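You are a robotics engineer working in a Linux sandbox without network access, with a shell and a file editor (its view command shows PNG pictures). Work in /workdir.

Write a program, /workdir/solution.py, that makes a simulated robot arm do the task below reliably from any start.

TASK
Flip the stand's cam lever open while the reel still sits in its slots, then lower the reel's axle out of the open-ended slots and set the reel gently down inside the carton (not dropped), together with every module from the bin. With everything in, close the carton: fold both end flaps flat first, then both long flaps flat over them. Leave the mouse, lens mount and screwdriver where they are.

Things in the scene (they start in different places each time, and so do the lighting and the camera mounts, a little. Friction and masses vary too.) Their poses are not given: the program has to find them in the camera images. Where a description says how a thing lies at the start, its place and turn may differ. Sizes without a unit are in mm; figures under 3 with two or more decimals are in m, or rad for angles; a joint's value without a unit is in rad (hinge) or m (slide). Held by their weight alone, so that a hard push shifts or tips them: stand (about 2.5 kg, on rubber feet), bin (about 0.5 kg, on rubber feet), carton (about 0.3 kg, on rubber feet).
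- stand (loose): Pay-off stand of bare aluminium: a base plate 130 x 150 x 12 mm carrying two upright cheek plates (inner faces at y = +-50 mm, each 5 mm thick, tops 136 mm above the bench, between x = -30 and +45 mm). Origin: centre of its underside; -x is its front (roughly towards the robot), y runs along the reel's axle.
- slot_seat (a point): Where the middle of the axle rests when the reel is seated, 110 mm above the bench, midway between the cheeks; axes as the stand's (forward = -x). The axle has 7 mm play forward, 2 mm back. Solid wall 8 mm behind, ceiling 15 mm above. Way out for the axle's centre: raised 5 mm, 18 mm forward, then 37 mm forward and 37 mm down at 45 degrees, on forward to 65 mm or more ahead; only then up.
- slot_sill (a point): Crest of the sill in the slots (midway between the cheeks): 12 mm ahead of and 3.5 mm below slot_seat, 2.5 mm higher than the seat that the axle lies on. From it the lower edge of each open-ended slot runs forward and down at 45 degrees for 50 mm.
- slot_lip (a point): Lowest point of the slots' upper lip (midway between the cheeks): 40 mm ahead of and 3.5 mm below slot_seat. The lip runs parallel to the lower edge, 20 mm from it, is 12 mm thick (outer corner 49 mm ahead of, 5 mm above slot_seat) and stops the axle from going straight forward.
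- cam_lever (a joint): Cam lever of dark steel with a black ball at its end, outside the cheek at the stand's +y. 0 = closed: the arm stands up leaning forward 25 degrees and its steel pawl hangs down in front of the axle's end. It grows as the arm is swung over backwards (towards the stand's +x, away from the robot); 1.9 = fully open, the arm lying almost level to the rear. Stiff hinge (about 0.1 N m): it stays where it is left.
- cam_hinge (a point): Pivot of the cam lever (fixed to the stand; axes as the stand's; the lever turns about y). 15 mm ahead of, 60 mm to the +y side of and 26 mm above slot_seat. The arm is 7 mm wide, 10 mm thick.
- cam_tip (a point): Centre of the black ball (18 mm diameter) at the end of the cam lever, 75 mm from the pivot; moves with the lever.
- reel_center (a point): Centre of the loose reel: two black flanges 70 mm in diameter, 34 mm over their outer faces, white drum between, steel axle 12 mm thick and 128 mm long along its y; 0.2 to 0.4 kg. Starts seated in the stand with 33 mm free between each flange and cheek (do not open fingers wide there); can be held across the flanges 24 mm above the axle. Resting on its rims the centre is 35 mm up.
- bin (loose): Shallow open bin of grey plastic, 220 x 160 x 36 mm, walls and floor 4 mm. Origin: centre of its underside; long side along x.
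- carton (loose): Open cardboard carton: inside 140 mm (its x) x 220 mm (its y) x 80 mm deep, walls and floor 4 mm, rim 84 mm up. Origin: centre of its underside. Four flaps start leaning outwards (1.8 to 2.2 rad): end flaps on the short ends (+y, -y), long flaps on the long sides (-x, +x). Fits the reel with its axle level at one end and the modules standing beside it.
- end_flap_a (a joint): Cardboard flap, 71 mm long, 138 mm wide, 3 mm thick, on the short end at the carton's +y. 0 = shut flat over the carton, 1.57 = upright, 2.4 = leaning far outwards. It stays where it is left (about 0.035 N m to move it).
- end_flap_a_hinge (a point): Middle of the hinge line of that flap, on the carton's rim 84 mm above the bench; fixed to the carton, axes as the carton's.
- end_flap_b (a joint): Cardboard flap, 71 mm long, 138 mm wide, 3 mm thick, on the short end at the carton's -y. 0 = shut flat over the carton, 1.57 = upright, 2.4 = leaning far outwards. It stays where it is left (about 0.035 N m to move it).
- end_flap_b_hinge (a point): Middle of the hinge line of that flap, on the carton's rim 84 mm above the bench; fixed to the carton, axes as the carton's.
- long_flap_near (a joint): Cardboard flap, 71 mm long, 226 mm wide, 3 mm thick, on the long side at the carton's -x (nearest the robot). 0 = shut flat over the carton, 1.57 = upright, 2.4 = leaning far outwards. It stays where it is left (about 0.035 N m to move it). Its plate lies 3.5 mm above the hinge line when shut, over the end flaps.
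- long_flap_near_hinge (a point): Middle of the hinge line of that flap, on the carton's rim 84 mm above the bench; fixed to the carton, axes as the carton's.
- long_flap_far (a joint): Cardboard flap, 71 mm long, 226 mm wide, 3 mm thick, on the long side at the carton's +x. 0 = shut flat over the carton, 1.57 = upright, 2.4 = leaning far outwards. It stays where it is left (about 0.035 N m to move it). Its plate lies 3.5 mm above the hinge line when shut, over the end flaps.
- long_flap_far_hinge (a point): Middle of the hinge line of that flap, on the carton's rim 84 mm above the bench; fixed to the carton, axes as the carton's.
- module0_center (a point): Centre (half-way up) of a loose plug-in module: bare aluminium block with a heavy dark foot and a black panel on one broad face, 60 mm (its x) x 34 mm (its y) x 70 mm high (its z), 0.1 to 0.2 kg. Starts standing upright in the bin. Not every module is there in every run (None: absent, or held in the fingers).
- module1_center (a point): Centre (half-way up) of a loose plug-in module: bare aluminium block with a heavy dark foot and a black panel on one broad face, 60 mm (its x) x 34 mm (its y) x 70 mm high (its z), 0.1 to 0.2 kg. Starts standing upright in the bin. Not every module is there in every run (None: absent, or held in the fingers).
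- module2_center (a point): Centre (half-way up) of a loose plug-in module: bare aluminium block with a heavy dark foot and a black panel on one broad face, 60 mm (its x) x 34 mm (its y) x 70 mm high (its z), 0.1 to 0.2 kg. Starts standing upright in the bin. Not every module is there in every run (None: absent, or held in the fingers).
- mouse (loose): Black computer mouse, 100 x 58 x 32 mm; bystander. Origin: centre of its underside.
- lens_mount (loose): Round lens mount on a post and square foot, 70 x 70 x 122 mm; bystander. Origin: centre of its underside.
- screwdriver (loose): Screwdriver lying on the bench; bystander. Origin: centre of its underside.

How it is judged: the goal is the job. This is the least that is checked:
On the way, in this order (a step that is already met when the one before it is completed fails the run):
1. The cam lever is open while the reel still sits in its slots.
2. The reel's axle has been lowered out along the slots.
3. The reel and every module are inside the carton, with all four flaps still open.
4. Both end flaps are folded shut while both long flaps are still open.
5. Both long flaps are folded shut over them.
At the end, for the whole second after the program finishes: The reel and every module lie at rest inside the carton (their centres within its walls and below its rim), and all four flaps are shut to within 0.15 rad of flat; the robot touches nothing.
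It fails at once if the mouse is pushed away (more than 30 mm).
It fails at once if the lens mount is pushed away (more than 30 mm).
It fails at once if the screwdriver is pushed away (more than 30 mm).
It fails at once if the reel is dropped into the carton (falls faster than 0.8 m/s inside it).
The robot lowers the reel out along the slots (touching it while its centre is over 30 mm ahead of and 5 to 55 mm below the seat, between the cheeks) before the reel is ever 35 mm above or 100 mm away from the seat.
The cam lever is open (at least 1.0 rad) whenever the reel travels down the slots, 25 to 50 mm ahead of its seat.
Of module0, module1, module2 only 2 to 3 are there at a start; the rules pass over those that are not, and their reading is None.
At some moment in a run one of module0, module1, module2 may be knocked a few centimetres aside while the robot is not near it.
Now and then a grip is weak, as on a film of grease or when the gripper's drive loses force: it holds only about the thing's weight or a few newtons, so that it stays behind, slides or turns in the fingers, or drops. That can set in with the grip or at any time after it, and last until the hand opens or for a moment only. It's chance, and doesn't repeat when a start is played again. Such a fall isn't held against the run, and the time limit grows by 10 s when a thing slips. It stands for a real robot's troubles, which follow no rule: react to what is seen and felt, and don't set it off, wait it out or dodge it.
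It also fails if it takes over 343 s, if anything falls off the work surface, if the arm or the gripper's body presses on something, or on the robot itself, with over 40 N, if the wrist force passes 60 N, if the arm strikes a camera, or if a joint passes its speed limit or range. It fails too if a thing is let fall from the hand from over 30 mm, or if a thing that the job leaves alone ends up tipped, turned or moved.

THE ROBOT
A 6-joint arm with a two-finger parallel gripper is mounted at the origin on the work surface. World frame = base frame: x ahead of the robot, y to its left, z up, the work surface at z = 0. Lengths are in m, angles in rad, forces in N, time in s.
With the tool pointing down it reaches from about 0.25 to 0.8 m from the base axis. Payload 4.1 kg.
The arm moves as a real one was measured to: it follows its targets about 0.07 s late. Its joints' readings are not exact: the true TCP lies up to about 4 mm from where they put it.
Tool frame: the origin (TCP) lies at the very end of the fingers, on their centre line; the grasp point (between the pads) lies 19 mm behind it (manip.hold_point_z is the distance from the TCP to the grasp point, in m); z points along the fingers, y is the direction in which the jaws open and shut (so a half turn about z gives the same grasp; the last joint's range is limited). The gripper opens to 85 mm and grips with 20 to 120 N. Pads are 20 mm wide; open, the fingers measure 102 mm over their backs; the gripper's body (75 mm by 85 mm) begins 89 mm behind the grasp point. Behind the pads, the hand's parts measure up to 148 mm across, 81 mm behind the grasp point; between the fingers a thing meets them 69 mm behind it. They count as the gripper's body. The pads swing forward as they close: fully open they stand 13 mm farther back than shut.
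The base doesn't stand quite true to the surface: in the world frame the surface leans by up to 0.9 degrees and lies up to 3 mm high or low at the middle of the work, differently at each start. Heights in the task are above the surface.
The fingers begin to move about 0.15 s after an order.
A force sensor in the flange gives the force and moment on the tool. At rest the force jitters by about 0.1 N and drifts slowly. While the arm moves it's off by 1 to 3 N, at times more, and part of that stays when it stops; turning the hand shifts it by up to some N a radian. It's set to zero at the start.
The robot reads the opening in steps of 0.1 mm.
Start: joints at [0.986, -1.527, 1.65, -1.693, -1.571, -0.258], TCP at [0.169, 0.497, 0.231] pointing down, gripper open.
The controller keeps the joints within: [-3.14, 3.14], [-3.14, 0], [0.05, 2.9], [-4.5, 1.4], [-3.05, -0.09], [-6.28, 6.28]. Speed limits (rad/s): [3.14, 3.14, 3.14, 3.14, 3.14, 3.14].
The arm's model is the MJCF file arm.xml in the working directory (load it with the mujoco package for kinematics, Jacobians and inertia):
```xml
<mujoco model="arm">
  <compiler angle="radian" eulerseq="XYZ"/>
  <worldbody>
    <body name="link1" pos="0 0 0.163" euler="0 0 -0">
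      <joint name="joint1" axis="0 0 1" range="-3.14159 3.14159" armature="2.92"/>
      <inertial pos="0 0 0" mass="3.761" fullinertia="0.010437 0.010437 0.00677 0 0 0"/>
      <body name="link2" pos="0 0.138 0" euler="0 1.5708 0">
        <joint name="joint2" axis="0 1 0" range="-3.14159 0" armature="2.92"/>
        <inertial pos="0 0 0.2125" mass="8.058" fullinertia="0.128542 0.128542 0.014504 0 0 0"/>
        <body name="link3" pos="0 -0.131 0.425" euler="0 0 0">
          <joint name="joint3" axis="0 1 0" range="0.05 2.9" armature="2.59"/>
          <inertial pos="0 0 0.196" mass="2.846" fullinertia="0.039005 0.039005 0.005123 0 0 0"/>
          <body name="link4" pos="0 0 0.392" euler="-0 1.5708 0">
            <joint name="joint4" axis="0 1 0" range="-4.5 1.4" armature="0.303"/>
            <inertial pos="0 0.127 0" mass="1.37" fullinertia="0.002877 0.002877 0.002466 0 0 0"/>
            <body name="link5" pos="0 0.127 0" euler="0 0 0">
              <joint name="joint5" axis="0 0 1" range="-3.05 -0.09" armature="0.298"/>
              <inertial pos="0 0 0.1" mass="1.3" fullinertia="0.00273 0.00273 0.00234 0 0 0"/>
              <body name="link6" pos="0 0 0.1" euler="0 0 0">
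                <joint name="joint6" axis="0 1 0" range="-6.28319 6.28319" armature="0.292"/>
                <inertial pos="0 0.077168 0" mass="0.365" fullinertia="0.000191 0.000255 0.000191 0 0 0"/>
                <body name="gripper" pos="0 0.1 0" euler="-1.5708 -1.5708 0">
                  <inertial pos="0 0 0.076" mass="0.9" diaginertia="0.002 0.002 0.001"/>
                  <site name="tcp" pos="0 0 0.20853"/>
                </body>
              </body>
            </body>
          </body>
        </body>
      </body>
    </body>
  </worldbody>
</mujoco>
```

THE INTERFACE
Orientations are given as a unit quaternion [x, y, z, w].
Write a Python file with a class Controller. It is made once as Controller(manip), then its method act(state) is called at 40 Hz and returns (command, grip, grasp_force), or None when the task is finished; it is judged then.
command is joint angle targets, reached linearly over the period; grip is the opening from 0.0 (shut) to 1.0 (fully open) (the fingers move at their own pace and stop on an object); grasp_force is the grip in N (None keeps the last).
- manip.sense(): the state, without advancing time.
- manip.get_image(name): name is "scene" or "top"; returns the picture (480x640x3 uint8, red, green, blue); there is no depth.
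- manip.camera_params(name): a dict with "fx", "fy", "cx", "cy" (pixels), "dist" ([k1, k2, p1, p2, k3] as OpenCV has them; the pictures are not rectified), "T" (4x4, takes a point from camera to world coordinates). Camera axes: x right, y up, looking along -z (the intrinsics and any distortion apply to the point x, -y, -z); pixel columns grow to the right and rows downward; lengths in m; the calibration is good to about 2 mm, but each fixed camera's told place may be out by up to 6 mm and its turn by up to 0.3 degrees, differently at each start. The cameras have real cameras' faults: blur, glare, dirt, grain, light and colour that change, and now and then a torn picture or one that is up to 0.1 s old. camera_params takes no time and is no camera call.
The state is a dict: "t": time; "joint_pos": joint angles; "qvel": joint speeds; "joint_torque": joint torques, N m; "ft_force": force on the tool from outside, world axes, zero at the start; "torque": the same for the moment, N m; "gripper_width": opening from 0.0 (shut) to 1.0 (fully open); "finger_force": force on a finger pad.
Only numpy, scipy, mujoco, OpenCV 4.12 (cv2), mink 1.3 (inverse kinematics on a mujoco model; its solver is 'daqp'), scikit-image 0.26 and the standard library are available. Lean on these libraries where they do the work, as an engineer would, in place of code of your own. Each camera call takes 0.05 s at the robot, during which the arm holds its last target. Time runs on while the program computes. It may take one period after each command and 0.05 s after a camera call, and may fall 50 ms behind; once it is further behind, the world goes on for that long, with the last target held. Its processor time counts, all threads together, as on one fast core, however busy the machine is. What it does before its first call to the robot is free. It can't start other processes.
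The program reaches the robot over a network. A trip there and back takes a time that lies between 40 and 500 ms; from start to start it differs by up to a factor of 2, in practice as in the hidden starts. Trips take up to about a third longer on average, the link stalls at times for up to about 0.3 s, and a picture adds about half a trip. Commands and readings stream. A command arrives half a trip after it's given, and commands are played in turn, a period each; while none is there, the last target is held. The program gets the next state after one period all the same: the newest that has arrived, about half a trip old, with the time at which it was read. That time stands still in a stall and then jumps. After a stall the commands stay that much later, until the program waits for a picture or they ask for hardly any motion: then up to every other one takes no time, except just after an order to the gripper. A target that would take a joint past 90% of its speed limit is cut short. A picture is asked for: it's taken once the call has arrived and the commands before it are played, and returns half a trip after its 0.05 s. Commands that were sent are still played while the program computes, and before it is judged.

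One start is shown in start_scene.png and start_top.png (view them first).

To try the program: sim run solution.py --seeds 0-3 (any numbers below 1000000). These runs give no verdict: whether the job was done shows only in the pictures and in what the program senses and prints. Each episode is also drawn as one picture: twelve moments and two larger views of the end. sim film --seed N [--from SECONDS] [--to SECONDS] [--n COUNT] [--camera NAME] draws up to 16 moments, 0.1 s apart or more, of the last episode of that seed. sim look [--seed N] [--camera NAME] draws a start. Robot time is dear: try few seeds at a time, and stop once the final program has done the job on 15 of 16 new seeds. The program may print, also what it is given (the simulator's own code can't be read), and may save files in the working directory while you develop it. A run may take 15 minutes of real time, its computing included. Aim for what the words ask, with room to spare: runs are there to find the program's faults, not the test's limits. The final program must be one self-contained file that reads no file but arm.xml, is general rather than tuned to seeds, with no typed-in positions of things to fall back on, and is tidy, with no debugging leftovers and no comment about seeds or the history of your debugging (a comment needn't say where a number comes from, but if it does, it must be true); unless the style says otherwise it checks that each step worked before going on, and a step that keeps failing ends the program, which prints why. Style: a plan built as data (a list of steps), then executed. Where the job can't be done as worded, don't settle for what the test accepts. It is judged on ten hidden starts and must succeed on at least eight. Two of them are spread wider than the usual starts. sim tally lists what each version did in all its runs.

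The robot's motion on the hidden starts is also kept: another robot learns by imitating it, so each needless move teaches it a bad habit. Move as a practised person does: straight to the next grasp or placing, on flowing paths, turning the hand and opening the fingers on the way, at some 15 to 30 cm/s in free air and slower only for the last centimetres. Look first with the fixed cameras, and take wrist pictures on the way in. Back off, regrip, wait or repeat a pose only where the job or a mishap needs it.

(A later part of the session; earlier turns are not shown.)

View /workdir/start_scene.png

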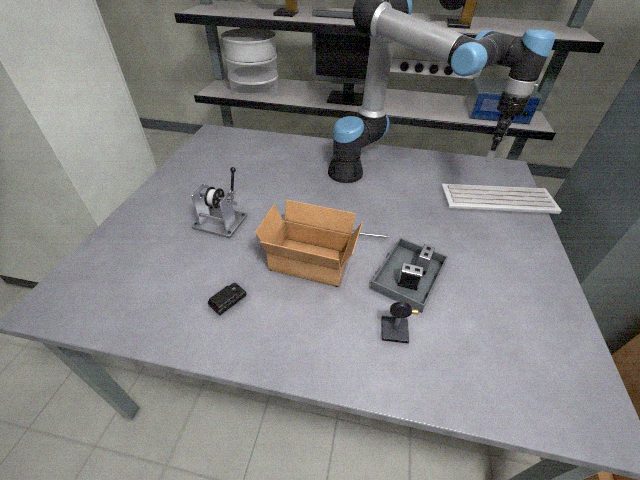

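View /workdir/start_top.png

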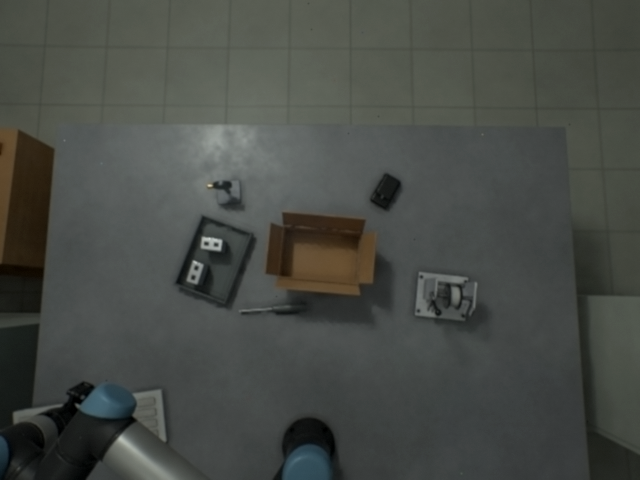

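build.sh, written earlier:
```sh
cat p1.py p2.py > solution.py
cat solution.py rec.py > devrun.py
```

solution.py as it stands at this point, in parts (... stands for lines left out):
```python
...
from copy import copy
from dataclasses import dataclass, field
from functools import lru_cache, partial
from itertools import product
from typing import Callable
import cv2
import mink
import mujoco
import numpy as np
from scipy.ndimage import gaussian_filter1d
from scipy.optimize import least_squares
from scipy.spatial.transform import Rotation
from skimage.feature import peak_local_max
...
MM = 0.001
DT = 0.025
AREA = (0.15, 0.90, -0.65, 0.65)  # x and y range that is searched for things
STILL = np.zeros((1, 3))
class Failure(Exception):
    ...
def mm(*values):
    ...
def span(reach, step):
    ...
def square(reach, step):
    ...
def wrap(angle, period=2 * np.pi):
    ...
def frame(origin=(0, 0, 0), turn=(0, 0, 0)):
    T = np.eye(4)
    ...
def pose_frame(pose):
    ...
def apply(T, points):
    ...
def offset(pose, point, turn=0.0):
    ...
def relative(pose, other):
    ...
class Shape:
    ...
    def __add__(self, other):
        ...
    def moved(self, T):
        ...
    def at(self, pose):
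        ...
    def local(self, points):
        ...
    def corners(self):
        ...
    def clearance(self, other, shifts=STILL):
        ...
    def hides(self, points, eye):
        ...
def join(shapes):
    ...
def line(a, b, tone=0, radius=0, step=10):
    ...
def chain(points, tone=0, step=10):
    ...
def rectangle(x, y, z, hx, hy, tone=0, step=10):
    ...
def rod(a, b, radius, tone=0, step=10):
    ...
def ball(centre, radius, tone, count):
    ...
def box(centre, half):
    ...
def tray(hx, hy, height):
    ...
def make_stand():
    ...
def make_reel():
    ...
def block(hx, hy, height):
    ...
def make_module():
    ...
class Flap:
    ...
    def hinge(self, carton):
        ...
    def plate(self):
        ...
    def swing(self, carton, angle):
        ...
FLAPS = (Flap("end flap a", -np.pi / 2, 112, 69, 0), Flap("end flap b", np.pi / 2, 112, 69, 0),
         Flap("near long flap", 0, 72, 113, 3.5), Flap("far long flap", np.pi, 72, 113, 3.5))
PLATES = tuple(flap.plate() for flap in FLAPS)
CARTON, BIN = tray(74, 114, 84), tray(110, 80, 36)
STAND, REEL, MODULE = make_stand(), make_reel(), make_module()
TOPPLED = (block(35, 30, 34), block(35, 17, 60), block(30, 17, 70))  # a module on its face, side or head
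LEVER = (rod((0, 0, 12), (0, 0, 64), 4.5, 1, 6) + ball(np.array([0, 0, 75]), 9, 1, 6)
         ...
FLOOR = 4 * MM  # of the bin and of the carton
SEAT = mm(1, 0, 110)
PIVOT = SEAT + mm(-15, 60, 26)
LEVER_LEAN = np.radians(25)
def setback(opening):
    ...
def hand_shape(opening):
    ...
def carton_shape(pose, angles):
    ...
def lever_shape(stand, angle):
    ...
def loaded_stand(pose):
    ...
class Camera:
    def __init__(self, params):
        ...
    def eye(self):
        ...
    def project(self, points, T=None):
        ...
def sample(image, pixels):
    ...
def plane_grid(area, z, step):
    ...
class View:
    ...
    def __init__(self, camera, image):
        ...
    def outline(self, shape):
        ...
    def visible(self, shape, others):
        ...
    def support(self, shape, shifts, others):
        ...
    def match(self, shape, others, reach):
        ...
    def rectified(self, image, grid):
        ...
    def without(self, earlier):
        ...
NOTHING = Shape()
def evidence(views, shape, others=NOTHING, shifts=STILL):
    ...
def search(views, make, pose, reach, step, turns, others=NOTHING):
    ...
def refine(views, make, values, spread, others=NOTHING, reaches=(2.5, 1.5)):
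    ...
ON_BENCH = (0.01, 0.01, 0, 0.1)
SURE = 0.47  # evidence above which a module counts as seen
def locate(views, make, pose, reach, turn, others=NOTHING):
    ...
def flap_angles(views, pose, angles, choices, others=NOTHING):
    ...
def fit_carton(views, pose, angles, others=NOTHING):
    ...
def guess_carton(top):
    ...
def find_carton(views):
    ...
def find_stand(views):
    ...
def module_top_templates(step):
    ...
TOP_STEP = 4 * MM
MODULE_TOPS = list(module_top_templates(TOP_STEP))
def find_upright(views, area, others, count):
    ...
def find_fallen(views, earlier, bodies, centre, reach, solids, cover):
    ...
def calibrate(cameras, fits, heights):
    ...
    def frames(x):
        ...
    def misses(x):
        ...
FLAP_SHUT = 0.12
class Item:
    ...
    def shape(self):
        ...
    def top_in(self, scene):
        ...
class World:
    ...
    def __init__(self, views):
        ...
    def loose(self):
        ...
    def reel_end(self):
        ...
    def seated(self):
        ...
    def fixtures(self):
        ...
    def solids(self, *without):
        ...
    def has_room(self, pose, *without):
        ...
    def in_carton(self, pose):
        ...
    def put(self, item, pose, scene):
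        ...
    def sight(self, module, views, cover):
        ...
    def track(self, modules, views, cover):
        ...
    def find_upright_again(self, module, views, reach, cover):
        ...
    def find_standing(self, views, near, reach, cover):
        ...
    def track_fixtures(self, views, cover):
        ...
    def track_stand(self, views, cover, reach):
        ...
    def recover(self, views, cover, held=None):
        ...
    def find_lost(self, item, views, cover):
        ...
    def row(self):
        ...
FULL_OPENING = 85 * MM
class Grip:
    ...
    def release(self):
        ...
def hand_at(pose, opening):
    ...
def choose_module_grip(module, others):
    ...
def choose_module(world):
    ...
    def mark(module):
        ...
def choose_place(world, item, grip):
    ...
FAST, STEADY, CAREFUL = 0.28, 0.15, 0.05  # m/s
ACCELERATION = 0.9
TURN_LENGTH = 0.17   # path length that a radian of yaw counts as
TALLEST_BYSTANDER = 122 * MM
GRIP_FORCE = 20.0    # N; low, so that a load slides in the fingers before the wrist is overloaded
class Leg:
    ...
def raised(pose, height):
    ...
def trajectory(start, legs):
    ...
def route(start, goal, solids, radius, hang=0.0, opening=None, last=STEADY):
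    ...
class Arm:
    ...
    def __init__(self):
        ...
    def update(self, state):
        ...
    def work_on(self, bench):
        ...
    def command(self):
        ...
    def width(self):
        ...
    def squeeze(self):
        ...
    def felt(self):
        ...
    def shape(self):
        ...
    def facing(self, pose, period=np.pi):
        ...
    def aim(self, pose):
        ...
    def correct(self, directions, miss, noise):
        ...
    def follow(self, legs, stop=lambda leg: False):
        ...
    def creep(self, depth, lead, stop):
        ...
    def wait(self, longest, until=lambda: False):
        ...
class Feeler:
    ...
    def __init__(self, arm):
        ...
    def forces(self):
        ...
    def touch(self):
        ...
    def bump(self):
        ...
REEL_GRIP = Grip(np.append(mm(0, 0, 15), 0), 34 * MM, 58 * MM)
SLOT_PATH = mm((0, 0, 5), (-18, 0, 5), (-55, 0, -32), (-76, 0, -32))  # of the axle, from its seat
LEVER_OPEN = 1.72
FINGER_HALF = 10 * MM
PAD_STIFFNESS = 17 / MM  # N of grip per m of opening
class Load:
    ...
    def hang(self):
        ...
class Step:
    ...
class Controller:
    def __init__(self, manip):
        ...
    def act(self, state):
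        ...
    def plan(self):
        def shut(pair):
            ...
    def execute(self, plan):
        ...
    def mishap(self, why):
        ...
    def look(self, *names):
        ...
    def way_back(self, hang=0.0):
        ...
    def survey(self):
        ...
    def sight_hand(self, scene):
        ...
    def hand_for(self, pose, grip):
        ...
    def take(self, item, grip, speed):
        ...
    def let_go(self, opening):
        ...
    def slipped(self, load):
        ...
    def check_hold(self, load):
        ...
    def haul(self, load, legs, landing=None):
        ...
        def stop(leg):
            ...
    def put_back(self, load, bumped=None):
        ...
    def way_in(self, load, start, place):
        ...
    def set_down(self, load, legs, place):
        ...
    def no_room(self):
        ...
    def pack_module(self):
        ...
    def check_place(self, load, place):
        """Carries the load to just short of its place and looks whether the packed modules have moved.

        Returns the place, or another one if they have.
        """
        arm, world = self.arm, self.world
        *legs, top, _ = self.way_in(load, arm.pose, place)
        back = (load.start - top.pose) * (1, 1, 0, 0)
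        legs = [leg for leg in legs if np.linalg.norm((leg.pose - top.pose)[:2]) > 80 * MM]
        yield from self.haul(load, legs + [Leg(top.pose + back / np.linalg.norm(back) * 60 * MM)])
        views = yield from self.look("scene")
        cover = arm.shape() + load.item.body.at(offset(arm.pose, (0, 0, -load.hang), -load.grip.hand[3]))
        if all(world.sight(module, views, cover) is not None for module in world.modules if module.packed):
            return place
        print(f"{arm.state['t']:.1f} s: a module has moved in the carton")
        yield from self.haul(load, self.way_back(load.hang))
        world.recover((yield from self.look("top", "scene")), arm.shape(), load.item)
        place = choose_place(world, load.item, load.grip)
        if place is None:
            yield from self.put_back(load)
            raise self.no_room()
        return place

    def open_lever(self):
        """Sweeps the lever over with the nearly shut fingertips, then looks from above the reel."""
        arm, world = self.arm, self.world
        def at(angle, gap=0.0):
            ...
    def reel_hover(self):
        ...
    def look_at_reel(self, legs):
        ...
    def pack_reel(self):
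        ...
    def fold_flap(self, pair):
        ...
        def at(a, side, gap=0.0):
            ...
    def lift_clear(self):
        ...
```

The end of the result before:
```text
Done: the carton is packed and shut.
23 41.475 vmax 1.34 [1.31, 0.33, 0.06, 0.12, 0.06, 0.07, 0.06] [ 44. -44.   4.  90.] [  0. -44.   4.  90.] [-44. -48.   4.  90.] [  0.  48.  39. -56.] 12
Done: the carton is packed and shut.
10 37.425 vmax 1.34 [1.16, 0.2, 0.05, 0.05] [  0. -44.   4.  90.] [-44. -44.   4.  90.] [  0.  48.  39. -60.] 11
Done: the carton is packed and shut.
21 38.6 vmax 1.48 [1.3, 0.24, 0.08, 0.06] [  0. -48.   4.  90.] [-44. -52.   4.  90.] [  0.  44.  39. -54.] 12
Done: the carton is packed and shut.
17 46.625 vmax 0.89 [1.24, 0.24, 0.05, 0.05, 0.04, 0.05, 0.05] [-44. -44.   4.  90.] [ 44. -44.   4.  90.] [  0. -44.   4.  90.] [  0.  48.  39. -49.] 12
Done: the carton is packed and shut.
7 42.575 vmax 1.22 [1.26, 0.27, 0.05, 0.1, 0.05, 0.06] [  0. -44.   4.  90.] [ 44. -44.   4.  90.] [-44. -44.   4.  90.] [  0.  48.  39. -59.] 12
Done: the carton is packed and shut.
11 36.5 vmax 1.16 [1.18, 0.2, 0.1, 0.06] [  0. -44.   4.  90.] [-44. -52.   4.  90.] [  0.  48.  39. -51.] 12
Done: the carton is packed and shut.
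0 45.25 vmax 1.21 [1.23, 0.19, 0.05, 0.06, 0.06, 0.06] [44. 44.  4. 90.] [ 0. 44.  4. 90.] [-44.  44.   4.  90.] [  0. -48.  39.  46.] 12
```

```bash
cd /workdir; python - <<'E'
s=open('p2.py').read()
s=s.replace('''        world.recover((yield from self.look("top", "scene")), arm.shape(), load.item)
        place = choose_place(world, load.item, load.grip)
        if place is None:
            yield from self.put_back(load)
            raise self.no_room()
        return place
''','''        try:
            world.recover((yield from self.look("top", "scene")), arm.shape(), load.item)
            place = choose_place(world, load.item, load.grip)
            if place is None:
                raise self.no_room()
        except Failure:
            yield from self.put_back(load)
            raise
        return place
''')
open('p2.py','w').write(s)
E
sh build.sh; time sim run devrun.py --seeds 6,11,12,14-18 2>&1 | cut -c1-200 | grep -v drawn
```

```text
seed 6: ran (60.72 s, 2.01 s of it while the program computed)
  peaks (forces smoothed over 0.04 s; joint_speed as a share of its limit): {'wrist_N': 19.21, 'joint_speed': 0.37}
  printed:
    runs/834346048
      5.8 miss [-0.   2.1] err [-4.8  0.1 -0.9]
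      16.9 miss [-2.2 -1.4] err [-2.9 -1.1 -1.1]
      25.1 miss [-0.4 -0.6] err [-2.4 -1.3 -1.4]
    28.4 s: a module has moved in the carton
      37.9 miss [-0.7 -0.3] err [-2.  -1.7 -1.5]
      48.7 miss [-3.7] err [-4.3 -3.3 -5.1]
      52.2 miss [-0.3] err [-4.3 -3.3 -5.4]
      55.4 miss [-0.2] err [-4.3 -3.3 -5.5]
      58.6 miss [0.5] err [-4.3 -3.3 -5.1]
    Done: the carton is packed and shut.
seed 11: ran (53.19 s, 1.58 s of it while the program computed)
  peaks (forces smoothed over 0.04 s; joint_speed as a share of its limit): {'wrist_N': 18.45, 'joint_speed': 0.42}
  printed:
    runs/834116270
      5.4 miss [-3.3  5.5] err [-6.8 -2.8  1.5]
      16.7 miss [ 1.5 -0. ] err [-7.7 -1.8  1. ]
      25.3 miss [ 0.1 -0.3] err [-7.6 -1.7  0.8]
    29.1 s: a module has moved in the carton
      40.9 miss [-2.3] err [-8.7 -2.3 -1.4]
      44.5 miss [0.5] err [-8.6 -2.3 -1. ]
      47.8 miss [-0.4] err [-8.6 -2.3 -1.3]
      51.0 miss [0.2] err [-8.6 -2.3 -1.1]
    Done: the carton is packed and shut.
seed 12: ran (61.08 s, 1.95 s of it while the program computed)
  peaks (forces smoothed over 0.04 s; joint_speed as a share of its limit): {'wrist_N': 18.74, 'joint_speed': 0.35}
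  printed:
    runs/833032284
      7.8 miss [2.1 0.5] err [-4.7  1.6 -2.2]
      19.5 miss [ 0.  -2.1] err [-3.8  1.4 -3.7]
      28.0 miss [ 0.6 -0.6] err [-3.3  1.8 -3.9]
      37.7 miss [-0.4 -0.4] err [-3.2  1.5 -4.2]
      49.0 miss [-1.] err [-3.9  1.8 -5.2]
      52.4 miss [-0.1] err [-3.9  1.8 -5.3]
      55.8 miss [0.3] err [-3.9  1.8 -5. ]
      58.9 miss [-0.5] err [-3.9  1.8 -5.5]
    Done: the carton is packed and shut.
seed 14: ran (57.52 s, 0.97 s of it while the program computed)
  peaks (forces smoothed over 0.04 s; joint_speed as a share of its limit): {'wrist_N': 22.94, 'joint_speed': 0.4}
  printed:
    runs/833347166
      6.8 miss [3.1 0.1] err [-4.7  2.5 -2.5]
      17.8 miss [0.9 2.9] err [-5.7  3.4 -0.3]
      25.6 miss [-0.2  0.6] err [-6.1  3.3 -0.1]
      34.1 miss [0.2 0.1] err [-6.1  3.4 -0. ]
      45.0 miss [-2.3] err [-7.5  3.9 -2.3]
      48.5 miss [-0.4] err [-7.5  3.9 -2.6]
      52.0 miss [0.3] err [-7.5  3.9 -2.3]
      55.3 miss [-0.4] err [-7.5  3.9 -2.7]
    Done: the carton is packed and shut.
seed 15: ran (48.78 s, 1.11 s of it while the program computed)
  peaks (forces smoothed over 0.04 s; joint_speed as a share of its limit): {'wrist_N': 20.75, 'joint_speed': 0.49}
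  printed:
    runs/952129148
      5.3 miss [0.6 3.1] err [-5.2  0.7 -0.2]
      17.5 miss [ 3.1 -1.1] err [-6.9  2.6 -2. ]
      25.6 miss [-0.5  0.8] err [-7.   2.2 -1.4]
      36.7 miss [0.7] err [-6.6  2.5 -0.7]
      40.1 miss [-0.4] err [-6.6  2.5 -1.1]
      43.4 miss [0.3] err [-6.6  2.5 -0.8]
      46.6 miss [-0.2] err [-6.6  2.5 -1. ]
    Done: the carton is packed and shut.
seed 16: ran (49.55 s, 1.31 s of it while the program computed)
  peaks (forces smoothed over 0.04 s; joint_speed as a share of its limit): {'wrist_N': 21.22, 'joint_speed': 0.45}
  printed:
    runs/959695729
      7.5 miss [ 1.3 -1.5] err [-3.4  1.2 -3.5]
      19.1 miss [-0.8  2. ] err [-4.6  0.6 -2.3]
      26.7 miss [ 0.4 -0. ] err [-4.5  0.9 -2.3]
      37.0 miss [-3.9] err [-6.9  1.5 -6.1]
      40.4 miss [-0.6] err [-6.9  1.5 -6.6]
      43.9 miss [0.2] err [-6.9  1.5 -6.4]
      47.4 miss [-0.] err [-6.9  1.5 -6.5]
    Done: the carton is packed and shut.
seed 17: ran (64.36 s, 1.47 s of it while the program computed)
  peaks (forces smoothed over 0.04 s; joint_speed as a share of its limit): {'wrist_N': 22.84, 'joint_speed': 0.3}
  printed:
    runs/963567397
      5.0 miss [2.8 2.7] err [-4.7  2.6 -0.3]
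      16.8 miss [-0.4 -0.7] err [-4.1  2.4 -0.7]
      25.9 miss [ 1.  -0.4] err [-4.4  3.1 -1.1]
      36.0 miss [-0.3 -0.3] err [-4.1  3.  -1.2]
    40.3 s: a module has moved in the carton
      52.3 miss [-3.8] err [-5.9  1.5 -5. ]
      55.7 miss [-0.3] err [-5.9  1.5 -5.3]
      59.0 miss [0.2] err [-5.9  1.5 -5.1]
      62.2 miss [-0.2] err [-5.9  1.5 -5.3]
    Done: the carton is packed and shut.
seed 18: ran (49.85 s, 1.32 s of it while the program computed)
  peaks (forces smoothed over 0.04 s; joint_speed as a share of its limit): {'wrist_N': 20.02, 'joint_speed': 0.46}
  printed:
    runs/980921040
      6.9 miss [ 2.6 -2.1] err [-3.2  2.5 -3.9]
      17.3 miss [ 0.7 -0.8] err [-2.5  3.  -4.1]
      26.1 miss [ 0.3 -0.6] err [-2.1  3.1 -4.4]
      37.8 miss [-1.4] err [-2.9  3.4 -5.9]
      41.3 miss [0.4] err [-2.9  3.4 -5.5]
      44.5 miss [-0.6] err [-2.9  3.4 -6. ]
      47.7 miss [0.6] err [-2.9  3.4 -5.4]
    Done: the carton is packed and shut.
8 run

real	4m36.513s
user	0m0.076s
sys	0m0.019s
```

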